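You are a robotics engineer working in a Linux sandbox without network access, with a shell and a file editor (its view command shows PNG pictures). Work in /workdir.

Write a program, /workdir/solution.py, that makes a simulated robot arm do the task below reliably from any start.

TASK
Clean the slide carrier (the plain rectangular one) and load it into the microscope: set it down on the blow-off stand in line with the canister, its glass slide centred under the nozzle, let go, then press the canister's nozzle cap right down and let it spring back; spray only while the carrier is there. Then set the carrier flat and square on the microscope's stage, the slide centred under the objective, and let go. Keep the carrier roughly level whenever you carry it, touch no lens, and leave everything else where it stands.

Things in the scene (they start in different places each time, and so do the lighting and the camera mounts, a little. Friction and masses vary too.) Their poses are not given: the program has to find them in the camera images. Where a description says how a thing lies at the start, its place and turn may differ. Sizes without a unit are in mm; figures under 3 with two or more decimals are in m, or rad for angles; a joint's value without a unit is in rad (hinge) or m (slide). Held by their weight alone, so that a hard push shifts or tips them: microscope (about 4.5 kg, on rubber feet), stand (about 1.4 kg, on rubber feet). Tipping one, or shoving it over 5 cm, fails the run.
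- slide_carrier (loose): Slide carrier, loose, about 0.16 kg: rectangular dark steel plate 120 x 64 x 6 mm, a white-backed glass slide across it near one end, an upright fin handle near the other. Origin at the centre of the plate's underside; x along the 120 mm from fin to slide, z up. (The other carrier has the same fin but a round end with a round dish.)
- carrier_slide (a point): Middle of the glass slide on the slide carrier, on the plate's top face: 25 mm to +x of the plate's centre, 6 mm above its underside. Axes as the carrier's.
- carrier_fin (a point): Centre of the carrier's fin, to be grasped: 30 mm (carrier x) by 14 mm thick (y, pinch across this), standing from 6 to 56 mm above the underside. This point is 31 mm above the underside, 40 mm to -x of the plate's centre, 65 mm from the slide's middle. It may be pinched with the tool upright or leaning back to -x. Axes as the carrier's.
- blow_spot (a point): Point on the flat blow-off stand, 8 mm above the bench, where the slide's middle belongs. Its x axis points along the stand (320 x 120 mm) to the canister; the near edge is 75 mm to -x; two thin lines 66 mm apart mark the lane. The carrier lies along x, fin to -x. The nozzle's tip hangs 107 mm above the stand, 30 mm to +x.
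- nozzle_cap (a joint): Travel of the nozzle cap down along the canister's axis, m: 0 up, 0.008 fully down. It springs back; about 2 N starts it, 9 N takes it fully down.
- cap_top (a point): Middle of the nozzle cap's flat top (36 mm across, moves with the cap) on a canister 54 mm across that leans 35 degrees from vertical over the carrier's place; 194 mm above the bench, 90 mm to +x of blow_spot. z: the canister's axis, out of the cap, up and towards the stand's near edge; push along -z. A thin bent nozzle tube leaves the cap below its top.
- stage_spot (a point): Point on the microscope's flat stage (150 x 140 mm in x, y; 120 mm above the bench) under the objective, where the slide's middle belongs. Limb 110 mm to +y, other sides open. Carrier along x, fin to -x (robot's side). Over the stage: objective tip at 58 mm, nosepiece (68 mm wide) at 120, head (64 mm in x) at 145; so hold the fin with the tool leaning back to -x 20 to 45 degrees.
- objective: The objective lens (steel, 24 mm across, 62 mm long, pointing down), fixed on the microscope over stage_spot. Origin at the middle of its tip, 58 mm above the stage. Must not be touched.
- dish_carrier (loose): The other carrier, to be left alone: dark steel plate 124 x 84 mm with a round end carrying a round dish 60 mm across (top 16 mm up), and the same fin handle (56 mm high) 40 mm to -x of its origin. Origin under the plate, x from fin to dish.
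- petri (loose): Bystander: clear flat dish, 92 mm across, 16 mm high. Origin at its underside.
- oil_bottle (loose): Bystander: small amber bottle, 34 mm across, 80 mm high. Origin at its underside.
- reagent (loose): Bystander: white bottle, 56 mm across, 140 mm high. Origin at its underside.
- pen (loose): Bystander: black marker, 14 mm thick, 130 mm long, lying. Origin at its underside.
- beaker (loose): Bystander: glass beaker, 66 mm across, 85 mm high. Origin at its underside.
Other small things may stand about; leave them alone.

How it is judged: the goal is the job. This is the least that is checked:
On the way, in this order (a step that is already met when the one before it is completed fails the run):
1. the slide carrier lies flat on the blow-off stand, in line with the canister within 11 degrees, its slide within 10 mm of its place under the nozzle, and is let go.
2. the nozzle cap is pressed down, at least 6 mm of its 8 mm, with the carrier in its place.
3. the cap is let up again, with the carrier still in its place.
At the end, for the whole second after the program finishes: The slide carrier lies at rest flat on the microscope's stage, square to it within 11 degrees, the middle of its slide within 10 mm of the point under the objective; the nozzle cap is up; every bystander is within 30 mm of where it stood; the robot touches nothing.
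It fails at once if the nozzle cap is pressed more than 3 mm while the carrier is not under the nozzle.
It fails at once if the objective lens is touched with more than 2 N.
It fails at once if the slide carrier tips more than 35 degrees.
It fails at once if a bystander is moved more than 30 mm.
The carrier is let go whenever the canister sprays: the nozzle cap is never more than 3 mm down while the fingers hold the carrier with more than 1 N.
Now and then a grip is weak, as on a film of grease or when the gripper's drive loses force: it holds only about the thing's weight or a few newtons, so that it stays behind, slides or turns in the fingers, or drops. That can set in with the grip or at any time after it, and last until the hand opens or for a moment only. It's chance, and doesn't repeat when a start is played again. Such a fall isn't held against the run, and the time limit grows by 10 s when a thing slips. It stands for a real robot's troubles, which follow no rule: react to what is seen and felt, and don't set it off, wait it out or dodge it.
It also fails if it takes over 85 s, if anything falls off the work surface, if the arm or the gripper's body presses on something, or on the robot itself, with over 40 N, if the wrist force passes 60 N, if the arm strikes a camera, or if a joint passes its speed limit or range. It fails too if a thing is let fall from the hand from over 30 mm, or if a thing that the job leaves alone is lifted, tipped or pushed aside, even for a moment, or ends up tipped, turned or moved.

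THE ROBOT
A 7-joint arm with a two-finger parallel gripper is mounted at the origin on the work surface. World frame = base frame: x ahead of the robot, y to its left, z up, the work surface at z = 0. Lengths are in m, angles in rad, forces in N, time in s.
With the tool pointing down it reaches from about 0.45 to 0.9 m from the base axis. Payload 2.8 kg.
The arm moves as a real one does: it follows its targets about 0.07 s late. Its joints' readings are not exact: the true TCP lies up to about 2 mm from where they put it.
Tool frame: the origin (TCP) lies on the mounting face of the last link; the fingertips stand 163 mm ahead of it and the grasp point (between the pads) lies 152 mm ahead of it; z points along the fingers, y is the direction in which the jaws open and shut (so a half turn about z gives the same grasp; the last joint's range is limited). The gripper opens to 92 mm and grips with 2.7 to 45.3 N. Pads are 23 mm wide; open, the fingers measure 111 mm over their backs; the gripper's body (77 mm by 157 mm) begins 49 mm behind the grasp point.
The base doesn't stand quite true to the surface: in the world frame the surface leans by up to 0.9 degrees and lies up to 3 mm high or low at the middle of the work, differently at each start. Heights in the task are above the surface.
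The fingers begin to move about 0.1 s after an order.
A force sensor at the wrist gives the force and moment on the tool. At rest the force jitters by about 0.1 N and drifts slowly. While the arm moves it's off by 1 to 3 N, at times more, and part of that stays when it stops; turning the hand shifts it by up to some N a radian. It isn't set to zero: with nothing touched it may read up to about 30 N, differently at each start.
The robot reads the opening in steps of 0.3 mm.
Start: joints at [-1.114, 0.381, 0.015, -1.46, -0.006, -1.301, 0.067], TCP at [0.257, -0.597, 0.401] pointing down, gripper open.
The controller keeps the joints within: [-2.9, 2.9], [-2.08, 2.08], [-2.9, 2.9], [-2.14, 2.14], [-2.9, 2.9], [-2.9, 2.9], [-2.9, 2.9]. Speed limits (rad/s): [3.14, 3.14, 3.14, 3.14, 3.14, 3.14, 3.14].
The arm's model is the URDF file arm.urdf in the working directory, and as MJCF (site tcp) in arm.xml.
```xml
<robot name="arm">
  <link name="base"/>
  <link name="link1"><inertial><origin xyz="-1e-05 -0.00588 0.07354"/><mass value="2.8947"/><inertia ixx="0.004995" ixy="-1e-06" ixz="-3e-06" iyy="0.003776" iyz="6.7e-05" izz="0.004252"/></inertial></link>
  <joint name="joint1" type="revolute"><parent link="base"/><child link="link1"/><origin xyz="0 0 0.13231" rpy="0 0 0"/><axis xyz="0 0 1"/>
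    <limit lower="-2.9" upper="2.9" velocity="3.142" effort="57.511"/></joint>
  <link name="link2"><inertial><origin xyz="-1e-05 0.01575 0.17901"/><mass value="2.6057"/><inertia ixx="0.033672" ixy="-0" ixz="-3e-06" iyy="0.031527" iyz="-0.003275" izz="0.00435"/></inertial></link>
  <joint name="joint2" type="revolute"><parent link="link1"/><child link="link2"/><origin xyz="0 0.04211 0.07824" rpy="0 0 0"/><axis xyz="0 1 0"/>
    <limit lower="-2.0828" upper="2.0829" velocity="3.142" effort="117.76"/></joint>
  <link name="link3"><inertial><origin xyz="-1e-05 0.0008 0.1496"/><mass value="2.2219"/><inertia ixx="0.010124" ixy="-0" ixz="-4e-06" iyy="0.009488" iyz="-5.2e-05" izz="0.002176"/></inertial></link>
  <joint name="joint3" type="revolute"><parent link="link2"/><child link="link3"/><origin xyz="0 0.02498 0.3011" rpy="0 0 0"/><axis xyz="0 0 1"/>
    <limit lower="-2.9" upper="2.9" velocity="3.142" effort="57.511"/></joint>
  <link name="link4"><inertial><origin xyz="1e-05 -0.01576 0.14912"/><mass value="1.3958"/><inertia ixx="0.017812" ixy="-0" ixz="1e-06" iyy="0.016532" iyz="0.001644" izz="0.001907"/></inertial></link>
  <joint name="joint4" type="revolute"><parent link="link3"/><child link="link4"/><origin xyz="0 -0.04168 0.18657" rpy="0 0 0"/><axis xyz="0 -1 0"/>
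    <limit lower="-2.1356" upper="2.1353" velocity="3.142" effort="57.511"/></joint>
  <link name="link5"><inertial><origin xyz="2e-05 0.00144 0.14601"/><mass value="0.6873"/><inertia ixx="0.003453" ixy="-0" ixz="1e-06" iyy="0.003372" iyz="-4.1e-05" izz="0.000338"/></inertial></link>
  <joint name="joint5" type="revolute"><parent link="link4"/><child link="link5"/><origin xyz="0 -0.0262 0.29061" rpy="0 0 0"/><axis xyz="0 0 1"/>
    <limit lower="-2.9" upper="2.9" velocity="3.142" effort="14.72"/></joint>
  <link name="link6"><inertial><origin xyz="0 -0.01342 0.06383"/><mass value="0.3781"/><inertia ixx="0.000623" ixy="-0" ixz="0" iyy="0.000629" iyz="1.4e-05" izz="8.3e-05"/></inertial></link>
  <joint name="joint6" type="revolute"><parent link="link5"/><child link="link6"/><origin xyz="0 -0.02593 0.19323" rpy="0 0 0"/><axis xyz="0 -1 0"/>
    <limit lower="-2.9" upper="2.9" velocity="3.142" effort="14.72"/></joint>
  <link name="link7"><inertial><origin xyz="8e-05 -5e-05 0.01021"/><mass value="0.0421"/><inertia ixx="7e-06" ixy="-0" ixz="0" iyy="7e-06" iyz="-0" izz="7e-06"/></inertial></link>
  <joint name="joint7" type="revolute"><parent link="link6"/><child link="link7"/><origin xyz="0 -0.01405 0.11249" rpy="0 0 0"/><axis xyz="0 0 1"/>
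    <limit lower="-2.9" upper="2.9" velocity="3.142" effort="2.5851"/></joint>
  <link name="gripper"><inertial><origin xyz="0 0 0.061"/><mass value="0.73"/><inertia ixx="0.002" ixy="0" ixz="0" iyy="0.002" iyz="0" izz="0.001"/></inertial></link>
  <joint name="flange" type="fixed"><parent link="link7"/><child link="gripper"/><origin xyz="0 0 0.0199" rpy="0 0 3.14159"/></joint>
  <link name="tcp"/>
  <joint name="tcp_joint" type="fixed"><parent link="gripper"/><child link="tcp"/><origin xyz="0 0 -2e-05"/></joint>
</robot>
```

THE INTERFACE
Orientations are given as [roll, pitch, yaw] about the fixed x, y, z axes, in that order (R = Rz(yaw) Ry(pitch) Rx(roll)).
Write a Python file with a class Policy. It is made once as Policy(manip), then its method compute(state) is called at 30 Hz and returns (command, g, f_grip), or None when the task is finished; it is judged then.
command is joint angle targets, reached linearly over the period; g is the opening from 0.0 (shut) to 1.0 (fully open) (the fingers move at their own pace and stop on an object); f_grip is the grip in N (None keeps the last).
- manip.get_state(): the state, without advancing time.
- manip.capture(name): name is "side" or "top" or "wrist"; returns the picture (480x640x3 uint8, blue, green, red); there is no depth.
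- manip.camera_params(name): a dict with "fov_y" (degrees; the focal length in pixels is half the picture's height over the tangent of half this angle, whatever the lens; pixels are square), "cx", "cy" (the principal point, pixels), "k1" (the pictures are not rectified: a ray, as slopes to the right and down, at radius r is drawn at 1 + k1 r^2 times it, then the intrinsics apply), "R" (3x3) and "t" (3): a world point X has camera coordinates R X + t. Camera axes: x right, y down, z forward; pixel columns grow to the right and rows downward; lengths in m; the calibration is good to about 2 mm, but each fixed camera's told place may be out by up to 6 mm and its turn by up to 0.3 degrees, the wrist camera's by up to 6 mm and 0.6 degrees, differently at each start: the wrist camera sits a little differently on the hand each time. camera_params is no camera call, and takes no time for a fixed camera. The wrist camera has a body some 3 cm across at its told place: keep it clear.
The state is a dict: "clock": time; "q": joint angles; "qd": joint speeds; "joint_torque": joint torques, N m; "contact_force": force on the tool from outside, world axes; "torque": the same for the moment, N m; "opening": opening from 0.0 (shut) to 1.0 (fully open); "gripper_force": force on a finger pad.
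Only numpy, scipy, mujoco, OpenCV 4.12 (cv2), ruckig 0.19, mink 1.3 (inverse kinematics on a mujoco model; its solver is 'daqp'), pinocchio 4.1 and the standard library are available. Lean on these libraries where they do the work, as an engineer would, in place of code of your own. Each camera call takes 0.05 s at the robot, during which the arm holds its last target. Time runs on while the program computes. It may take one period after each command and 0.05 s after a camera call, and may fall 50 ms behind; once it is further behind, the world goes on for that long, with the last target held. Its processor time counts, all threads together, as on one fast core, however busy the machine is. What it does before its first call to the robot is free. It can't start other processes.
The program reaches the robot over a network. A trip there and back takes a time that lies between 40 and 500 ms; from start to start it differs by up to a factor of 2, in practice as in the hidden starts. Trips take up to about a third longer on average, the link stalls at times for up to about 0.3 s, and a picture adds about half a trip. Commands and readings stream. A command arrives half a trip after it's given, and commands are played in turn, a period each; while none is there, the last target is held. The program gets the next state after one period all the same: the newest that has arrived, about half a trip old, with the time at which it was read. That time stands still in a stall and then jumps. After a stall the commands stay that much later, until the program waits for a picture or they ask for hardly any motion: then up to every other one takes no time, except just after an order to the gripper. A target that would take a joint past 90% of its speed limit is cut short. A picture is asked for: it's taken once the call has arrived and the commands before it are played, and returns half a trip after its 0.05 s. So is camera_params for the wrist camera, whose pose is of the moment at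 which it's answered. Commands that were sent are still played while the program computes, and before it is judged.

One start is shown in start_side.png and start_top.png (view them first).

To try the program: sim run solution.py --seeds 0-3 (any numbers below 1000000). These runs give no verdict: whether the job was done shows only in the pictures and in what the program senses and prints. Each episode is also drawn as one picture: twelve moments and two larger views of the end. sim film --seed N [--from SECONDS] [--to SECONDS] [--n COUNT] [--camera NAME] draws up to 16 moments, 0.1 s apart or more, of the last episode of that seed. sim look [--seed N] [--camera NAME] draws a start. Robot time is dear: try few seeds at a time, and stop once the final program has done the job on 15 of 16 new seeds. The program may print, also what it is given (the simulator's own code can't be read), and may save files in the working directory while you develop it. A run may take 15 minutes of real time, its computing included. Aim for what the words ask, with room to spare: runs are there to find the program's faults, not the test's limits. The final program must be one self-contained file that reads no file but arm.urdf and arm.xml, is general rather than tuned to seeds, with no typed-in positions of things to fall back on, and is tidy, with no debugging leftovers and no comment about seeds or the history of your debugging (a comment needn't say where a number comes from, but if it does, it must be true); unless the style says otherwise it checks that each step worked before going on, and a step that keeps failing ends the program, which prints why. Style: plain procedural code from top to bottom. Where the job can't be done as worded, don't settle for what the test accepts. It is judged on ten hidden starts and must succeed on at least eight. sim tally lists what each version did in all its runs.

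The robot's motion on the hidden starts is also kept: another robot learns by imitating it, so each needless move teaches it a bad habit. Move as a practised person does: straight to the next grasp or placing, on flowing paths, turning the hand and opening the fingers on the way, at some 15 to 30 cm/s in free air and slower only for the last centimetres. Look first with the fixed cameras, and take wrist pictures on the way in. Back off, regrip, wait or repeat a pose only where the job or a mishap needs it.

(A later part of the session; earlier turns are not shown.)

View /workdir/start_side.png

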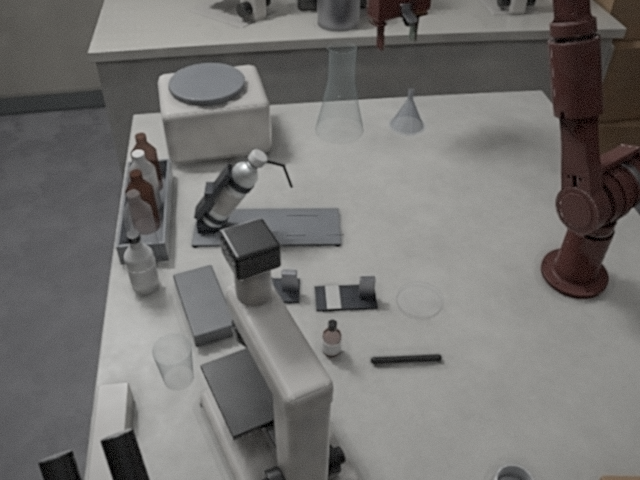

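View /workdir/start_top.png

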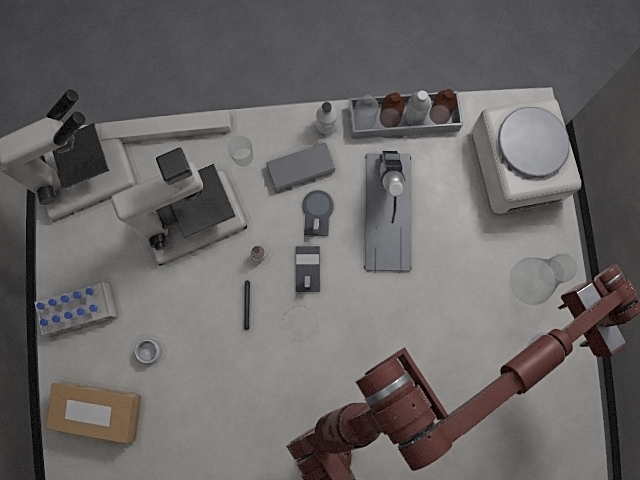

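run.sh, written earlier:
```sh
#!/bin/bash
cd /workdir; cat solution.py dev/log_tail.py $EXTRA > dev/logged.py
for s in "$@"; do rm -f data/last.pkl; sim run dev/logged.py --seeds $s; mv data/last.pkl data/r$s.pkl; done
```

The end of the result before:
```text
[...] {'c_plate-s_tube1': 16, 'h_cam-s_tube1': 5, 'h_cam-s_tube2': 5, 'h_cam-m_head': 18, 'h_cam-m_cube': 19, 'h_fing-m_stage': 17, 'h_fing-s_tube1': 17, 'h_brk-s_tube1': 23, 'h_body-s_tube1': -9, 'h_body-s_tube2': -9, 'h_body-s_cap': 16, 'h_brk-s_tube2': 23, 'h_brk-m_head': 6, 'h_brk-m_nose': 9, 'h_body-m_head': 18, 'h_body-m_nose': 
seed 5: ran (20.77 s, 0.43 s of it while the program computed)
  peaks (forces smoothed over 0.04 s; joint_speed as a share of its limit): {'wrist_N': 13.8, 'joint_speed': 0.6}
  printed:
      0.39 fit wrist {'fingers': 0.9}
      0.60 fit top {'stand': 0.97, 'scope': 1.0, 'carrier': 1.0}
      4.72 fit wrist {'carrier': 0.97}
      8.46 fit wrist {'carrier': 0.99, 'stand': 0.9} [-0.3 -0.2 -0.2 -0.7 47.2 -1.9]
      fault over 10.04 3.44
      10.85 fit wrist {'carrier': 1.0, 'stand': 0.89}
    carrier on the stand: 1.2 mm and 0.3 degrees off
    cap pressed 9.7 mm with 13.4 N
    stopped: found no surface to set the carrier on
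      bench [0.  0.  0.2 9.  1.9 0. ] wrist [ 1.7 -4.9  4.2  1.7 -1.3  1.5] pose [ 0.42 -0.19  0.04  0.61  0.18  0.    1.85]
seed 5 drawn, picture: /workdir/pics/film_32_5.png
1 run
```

```bash
cd /workdir && python dev/tr.py 5 16.0 21 | cut -c1-120 | awk 'NR%2==0'
```

View /workdir/pics/b.png

View /workdir/pics/film_32_5.png

```text
16.050 [ 420.3 -143.6   51.3] [ 419.7 -143.7   51.2] [-0.1 -1.   2.1] [ 0.011 -0.044  0.14 ] 14.0 23.9
16.117 [ 420.3 -143.5   51.3] [ 419.7 -143.7   51.5] [-0.8 -1.   2.9] [0.004 0.04  0.118] 14.0 23.9
16.158 [ 420.3 -143.5   51.3] [ 419.7 -143.7   52.8] [-0.5 -1.   2.5] [0.01  0.031 0.117] 14.0 23.9
16.233 [ 420.3 -143.4   51.3] [ 419.7 -143.8   55.5] [-0.3 -0.2  0.6] [0.041 0.003 0.135] 14.0 11.1
16.308 [ 420.1 -143.3   51.2] [ 419.7 -144.    59.5] [ 0.2 -0.6  0.3] [ 0.036 -0.019  0.118] 14.0 7.1
16.375 [ 420.1 -143.2   51.2] [ 419.8 -144.8   64.5] [ 0.2 -0.6  0. ] [ 0.005 -0.036  0.109] 14.0 7.0
16.442 [ 419.2 -142.6   51.7] [ 420.  -147.9   68.4] [-0.1 -0.4 -1.5] [0.035 0.066 0.114] 14.0 7.0
16.517 [ 418.  -142.4   54.4] [ 420.3 -152.3   69. ] [-0.2 -0.2 -0.9] [0.055 0.063 0.122] 14.0 7.0
16.575 [ 417.7 -142.8   58.2] [ 420.6 -156.7   69. ] [ 0.4  0.4 -3. ] [0.081 0.063 0.111] 14.0 7.0
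16.650 [ 418.5 -144.2   64. ] [ 420.9 -161.2   69. ] [-1.3 -0.   0. ] [0.038 0.098 0.122] 14.0 7.0
16.692 [ 418.9 -145.9   66.2] [ 421.2 -165.8   69. ] [-0.4  0.1 -0. ] [0.044 0.083 0.146] 14.0 7.0
16.783 [ 419.2 -151.9   68.4] [ 421.5 -170.5   68.9] [-2.1  0.8  0.2] [0.036 0.087 0.178] 14.0 7.0
16.842 [ 419.3 -156.8   69.3] [ 421.8 -175.3   68.9] [-0.8 -0.6 -0.7] [-0.032  0.095  0.182] 13.7 7.0
16.908 [ 419.5 -161.6   69.7] [ 422.2 -180.2   68.8] [-0.3 -1.  -1.3] [-0.033  0.072  0.202] 13.7 7.0
16.975 [ 419.9 -166.3   69.8] [ 422.5 -184.8   67.1] [ 1.  -0.5  1.4] [-0.04   0.078  0.224] 13.7 7.0
17.033 [ 420.2 -170.4   69.8] [ 422.6 -186.8   62.3] [0.1 0.4 1.6] [-0.074  0.054  0.24 ] 13.7 7.0
17.108 [ 420.6 -175.9   69.8] [ 422.6 -187.2   58.3] [ 0.5 -0.7 -0.3] [-0.074  0.051  0.276] 13.7 7.0
17.175 [ 421.1 -180.8   69.6] [ 422.6 -187.4   55.7] [ 1.7 -1.9  1. ] [-0.032  0.023  0.291] 13.7 7.0
17.250 [ 421.5 -186.5   67. ] [ 422.6 -187.4   55. ] [ 1.2 -1.   2.7] [-0.026  0.005  0.326] 14.0 7.0
17.292 [ 420.8 -189.7   64.1] [ 422.6 -187.4   54.3] [-0.5 -1.8  2.2] [-0.062  0.088  0.325] 14.0 7.0
17.383 [ 421.5 -190.4   59. ] [ 422.6 -187.4   53.6] [-0.  -0.9  1.6] [-0.076  0.029  0.321] 14.0 7.0
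17.425 [ 421.8 -190.    57.5] [ 422.6 -187.4   52.9] [-0.3 -1.7  0.6] [-0.118  0.071  0.308] 14.0 7.0
17.500 [ 422.2 -189.3   56.1] [ 422.6 -187.5   52.2] [-0.3 -1.3  0.8] [-0.104  0.057  0.306] 14.0 7.0
17.558 [ 422.6 -188.8   55.3] [ 422.6 -187.5   51.6] [-0.5 -1.8  0.9] [-0.138  0.035  0.309] 14.0 7.0
17.642 [ 423.  -188.    54.2] [ 422.6 -187.5   51.1] [-0.7 -1.6  0.5] [-0.129  0.044  0.307] 14.0 7.0
17.708 [ 423.3 -187.5   53.4] [ 422.6 -187.5   50.5] [-0.2 -1.6 -0.2] [-0.128  0.051  0.303] 14.0 7.0
17.783 [ 423.8 -186.8   52.6] [ 422.6 -187.5   50. ] [-0.1 -1.2 -0.2] [-0.14   0.041  0.307] 14.0 7.0
17.825 [ 424.  -186.5   52.2] [ 422.6 -187.5   49.5] [-0.8 -1.6  0.2] [-0.134  0.051  0.313] 14.0 7.0
17.900 [ 424.1 -186.4   51.5] [ 422.6 -187.5   48.9] [-0.1 -1.6  0.1] [-0.061  0.037  0.314] 14.0 7.0
17.958 [ 423.9 -186.5   51. ] [ 422.6 -187.5   48.4] [-0.2 -1.3 -0.1] [-0.041  0.026  0.322] 14.0 7.0
18.050 [ 423.5 -186.8   50.1] [ 422.6 -187.5   47.9] [ 0.5 -0.7  0.9] [-0.055  0.021  0.32 ] 14.0 7.0
18.100 [ 423.3 -186.9   49.6] [ 422.6 -187.5   47.3] [ 0.2 -1.   0.5] [-0.063  0.016  0.326] 14.0 7.0
18.167 [ 423.1 -187.1   49. ] [ 422.6 -187.5   46.8] [-0.2 -1.5  0.7] [-0.049  0.037  0.327] 14.0 7.0
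18.250 [ 422.8 -187.3   48.3] [ 422.6 -187.5   46.3] [-0.2 -1.3  0.3] [-0.056  0.043  0.329] 14.0 7.0
18.317 [ 422.7 -187.4   47.7] [ 422.6 -187.5   45.7] [-0.5 -1.1  0.7] [-0.05   0.049  0.325] 14.0 7.0
18.383 [ 422.6 -187.4   47.2] [ 422.6 -187.5   45.2] [-0.2 -1.1  0.6] [-0.048  0.06   0.323] 14.0 7.0
18.442 [ 422.6 -187.5   46.7] [ 422.6 -187.5   44.7] [-0.1 -1.2  0.7] [-0.043  0.069  0.319] 14.0 7.0
18.508 [ 422.6 -187.5   46.2] [ 422.6 -187.5   44.3] [ 0.  -1.8  0.4] [-0.051  0.063  0.33 ] 14.0 7.0
18.583 [ 422.5 -187.5   45.6] [ 422.6 -187.5   44. ] [ 0.1 -1.3  0.5] [-0.043  0.062  0.323] 14.0 7.0
18.650 [ 422.6 -187.5   45. ] [ 422.6 -187.5   43.9] [-0.3 -1.3  0.7] [-0.054  0.071  0.332] 14.0 7.0
18.708 [ 422.6 -187.5   44.6] [ 422.6 -187.5   43.8] [-0.1 -1.   0.6] [-0.049  0.075  0.334] 14.0 7.0
18.767 [ 422.6 -187.5   44.3] [ 422.6 -187.5   43.8] [-0.3 -1.1  0.9] [-0.053  0.059  0.328] 14.0 7.0
18.842 [ 422.6 -187.5   44. ] [ 422.6 -187.5   43.8] [-0.2 -1.2  0.6] [-0.058  0.073  0.33 ] 14.0 7.0
18.908 [ 422.6 -187.5   43.8] [ 422.6 -187.5   43.8] [-0.4 -1.1  0.8] [-0.046  0.074  0.326] 14.0 7.0
18.983 [ 422.6 -187.5   43.8] [ 422.6 -187.5   43.8] [-0.1 -1.3  0.9] [-0.047  0.071  0.326] 14.0 7.0
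19.042 [ 422.6 -187.5   43.8] [ 422.6 -187.5   43.8] [-0.2 -1.2  0.7] [-0.059  0.082  0.322] 14.0 7.0
19.108 [ 422.6 -187.5   43.8] [ 422.6 -187.5   43.8] [-0.  -1.4  0.8] [-0.05   0.086  0.334] 14.0 7.0
19.175 [ 422.6 -187.5   43.8] [ 422.6 -187.5   43.8] [-0.2 -1.2  0.8] [-0.057  0.081  0.323] 14.0 7.0
19.242 [ 422.6 -187.5   43.8] [ 422.6 -187.5   43.8] [-0.1 -1.   0.5] [-0.056  0.085  0.326] 14.0 7.0
19.300 [ 422.6 -187.5   43.8] [ 422.6 -187.5   43.8] [-0.3 -1.2  0.7] [-0.045  0.083  0.329] 14.0 7.0
```

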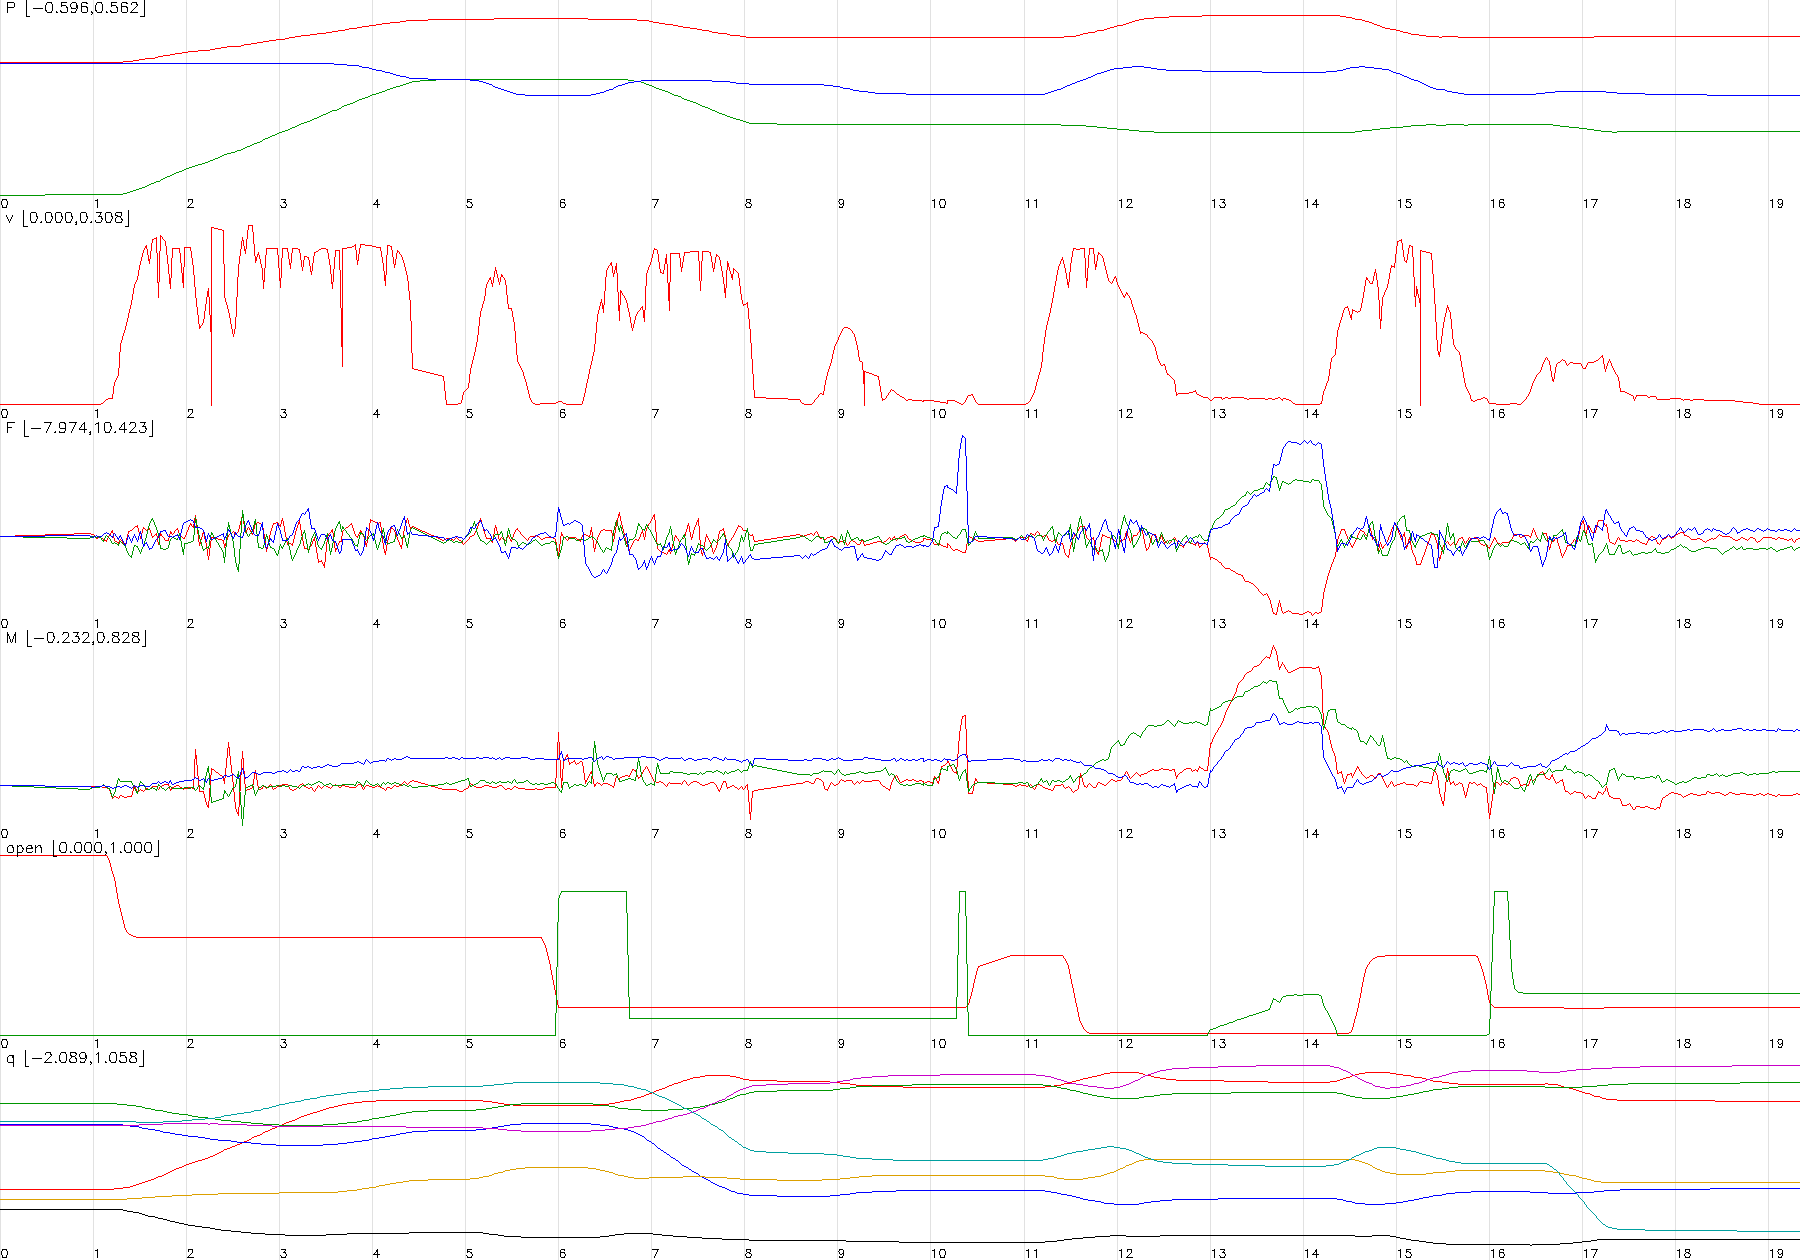

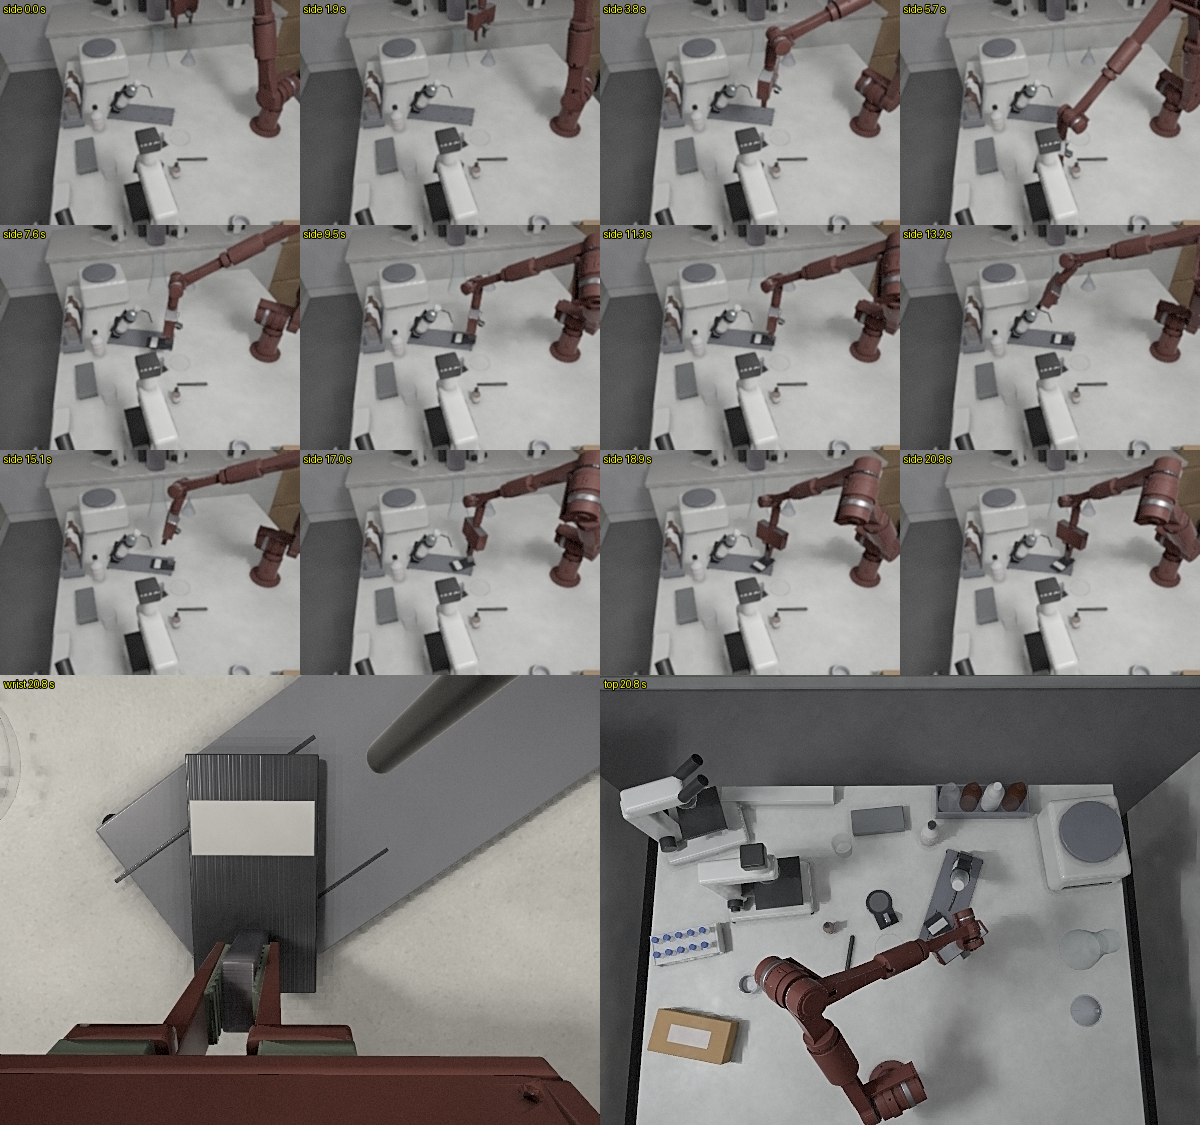

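```bash
cd /workdir && cat > /tmp/e.py <<'EOF'
from ed import Ed
with Ed() as e:
    e.rep('''    """Move along the waypoints, feel for the surface at the last, and let go. A carrier that droops
    in the fingers touches early with its far end, so a light touch only counts near the end."""''','''    """Move along the waypoints, feel for the surface at the last, and let go. A carrier that droops
    in the fingers touches early with its far end, so a light touch only counts near the end. A weak
    grip slides down the fin and feels nothing; the caller's look afterwards tells how the carrier lies."""''')
    e.cut('''    felt = yield from move([*waypoints[:-1]''','''    believe_lying(forward(robot.q)''','''    yield from move([*waypoints[:-1], shifted(rest, up=-0.007)], speed, radius=0.009,
                    creep=0.010, creep_speed=0.008, until=touched)
''')
    e.rep('''    believe_lying(forward(robot.q) @ scene.hold @ frame(*scene.x[PARTS["carrier"]]),
                  [0.008, 0.004, 0.0005, 0.005, 0.005, 0.03])
    yield from open_fingers()
''','''    believe_lying(forward(robot.q) @ scene.hold @ frame(*scene.x[PARTS["carrier"]]),
                  [0.008, 0.004, 0.0005, 0.005, 0.005, 0.03])
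    yield from open_fingers()
    see_lying_carrier([over_surface()])
''')
    e.rep("the caller's look afterwards tells how the carrier lies.","so the step ends with a look at the carrier.")
    e.rep('''    see_lying_carrier([spot])
    distance, turn = miss_from(spot)
    print''','''    distance, turn = miss_from(spot)
    print''')
EOF
PYTHONPATH=dev python /tmp/e.py; grep -n "def surface_under" -A14 solution.py
```

```text
417:def surface_under(T):
418-    """The name and frame of the highest surface under the middle of a carrier whose frame is T."""
419-    for name, surface, (low, high) in surfaces():
420-        middle = apply(np.linalg.inv(surface) @ T, [0.025, 0, 0])[:2]
421-        if np.all(middle > low) and np.all(middle < high):
422-            return name, surface
423-
424-
425-def over_surface():
426-    """The name of the surface under the held carrier."""
427-    return surface_under(frame(*robot.pose[:3], rz=robot.pose[YAW]))[0]
428-
429-
430-def believe_lying(T, spread):
431-    """Take the carrier to lie at about T on the surface below it."""
```

```bash
cd /workdir && cat > /tmp/e.py <<'EOF'
from ed import Ed
with Ed() as e:
    e.rep("see_lying_carrier([over_surface()])","see_lying_carrier([surface])")
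    e.rep("def set_down(waypoints,","def set_down(surface, waypoints,")
    e.rep('set_down([hand_for(','set_down("stand", [hand_for(')
    e.rep('set_down([within_reach','set_down("scope", [within_reach')
    e.rep('set_down([shifted(robot.pose','set_down("stand", [shifted(robot.pose')
EOF
PYTHONPATH=dev python /tmp/e.py; python dev/mc.py 6 | tail -2 | cut -c1-200; EXTRA=dev/fb.py dev/run.sh 6 2>&1 | cut -c1-200;  python dev/tr.py 6 >/dev/null
```

```text
(array([ 33, 320]), array([3, 3])) mean [19.7444  2.5     0.5     1.5879 13.7826  1.    ] max [21.5     3.      1.      1.8116 20.0182  1.    ]
{'c_plate-s_tube1': 18, 'h_cam-s_tube1': 28, 'h_cam-s_tube2': 28, 'h_fing-s_tube1': 17, 'h_brk-m_head': 26, 'h_brk-m_nose': 15, 'h_fing-m_stage': 18, 'h_cam-m_head': 18, 'h_cam-m_cube': 19, 'h_body-m_
seed 6: ran (39.01 s, 1.29 s of it while the program computed)
  peaks (forces smoothed over 0.04 s; joint_speed as a share of its limit): {'wrist_N': 18.52, 'joint_speed': 0.59}
  printed:
      0.28 fit wrist {'fingers': 1.0}
      0.46 fit top {'stand': 0.99, 'scope': 0.92, 'carrier': 0.99}
      4.04 fit wrist {'carrier': 0.98}
      fault over 5.73 0.27
    clean_slide: the carrier slipped out of the fingers
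      7.42 fit wrist {'carrier': 0.99}
      8.59 fit wrist {'carrier': 0.97}
      12.18 fit wrist {'carrier': 0.97, 'stand': 0.95} [-3.300e+00 -2.000e-01 -2.500e+00 -6.000e-01  3.275e+02  1.500e+00]
      13.97 fit wrist {'carrier': 1.0, 'stand': 0.88}
    carrier on the stand: 0.9 mm and 0.0 degrees off
    cap pressed 10.2 mm with 16.0 N
      22.04 fit wrist {'carrier': 0.28, 'stand': 0.71}
      22.04 fit wrist {'carrier': 1.0, 'stand': 0.72}
      fault over 23.57 0.27
    load_microscope: the carrier slipped out of the fingers
      25.56 fit top {'carrier': 0.0}
      27.15 fit wrist {'carrier': 0.47}
      27.15 fit wrist {'carrier': 0.06}
    load_microscope: the carrier does not lie where it should
      27.33 fit wrist {'carrier': 0.46}
      27.33 fit wrist {'carrier': 0.09}
      28.46 fit wrist {'carrier': 1.0}
      29.98 fit wrist {'carrier': 1.0}
      33.97 fit wrist {'carrier': 1.0, 'scope': 0.9} [-1.5 -0.  -0.2 -0.1 11.6 -0.6]
      37.01 fit wrist {'carrier': 1.0, 'scope': 1.0}
    carrier on the scope: 0.9 mm and 0.1 degrees off
    done
      bench [ 0.   0.   3.1  4.1  9.4 -0. ] wrist [ 2.5  1.  -1.  -0.7 -3.6 -1. ] pose [0.45 0.28 0.2  0.15 0.58 0.   1.85]
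seed 6 drawn, picture: /workdir/pics/film_33_6.png
1 run
```

```bash
cd /workdir && python - <<'EOF'
import sys;sys.path.insert(0,'dev');sys.path.insert(0,'.')
from show import *
L=pickle.load(open('data/r6.pkl','rb'));ims=[]
for i,p in enumerate(L['pics']):
    print(i,p['cam'],round(p['st']['clock'],1),p.get('things'),np.round(p['pose'],2) if p['pose'] is not None else '')
    if i in(3,5,7,8,9,10,11,12,15): ims.append(draw(view_of(p),p['im'],p.get('things',['carrier']),1))
cv2.imwrite('pics/a.png',np.vstack([np.hstack(ims[i:i+3]) for i in range(0,9,3)]))
EOF
```

View /workdir/pics/a.png

View /workdir/pics/b.png

```text
0 wrist 0.3 ['fingers'] [ 0.26 -0.6   0.25 -1.17  0.    0.    0.36]
1 top 0.5 ['stand', 'scope', 'carrier'] [ 0.26 -0.6   0.25 -1.17  0.    0.    0.36]
2 wrist 4.0 ['carrier'] [ 0.62 -0.1   0.15  0.26  0.09  0.    0.35]
3 wrist 7.4 ['carrier'] [ 0.55 -0.11  0.14  0.11  0.09  0.    0.78]
4 wrist 8.6 ['carrier'] [ 0.62 -0.1   0.15  0.25  0.09  0.    0.35]
5 wrist 12.2 ['carrier', 'stand'] [ 0.42 -0.23  0.11 -0.22  0.09  0.    1.85]
6 wrist 14.0 ['carrier', 'stand'] [ 0.43 -0.24  0.06 -0.23  0.09  0.    1.85]
7 wrist 22.0 ['carrier', 'stand'] [ 0.43 -0.26  0.05  0.21  0.38  0.    1.85]
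8 wrist 25.2 None [ 0.49 -0.16  0.2   0.2   0.58  0.    1.85]
9 top 25.6 ['carrier'] [ 0.49 -0.16  0.2   0.2   0.58  0.    1.85]
10 wrist 27.1 ['carrier'] [ 0.38 -0.24  0.15  0.38  0.09  0.    0.7 ]
11 wrist 27.3 ['carrier'] [ 0.38 -0.24  0.15  0.38  0.09  0.    0.7 ]
12 wrist 28.5 ['carrier'] [ 0.38 -0.24  0.19  0.38  0.09  0.    0.7 ]
13 wrist 30.0 ['carrier'] [ 0.43 -0.25  0.16  0.15  0.58  0.    1.85]
14 wrist 34.0 ['carrier', 'scope'] [0.49 0.15 0.19 0.16 0.58 0.   1.85]
15 wrist 37.0 ['carrier', 'scope'] [0.46 0.28 0.17 0.15 0.58 0.   1.85]
```

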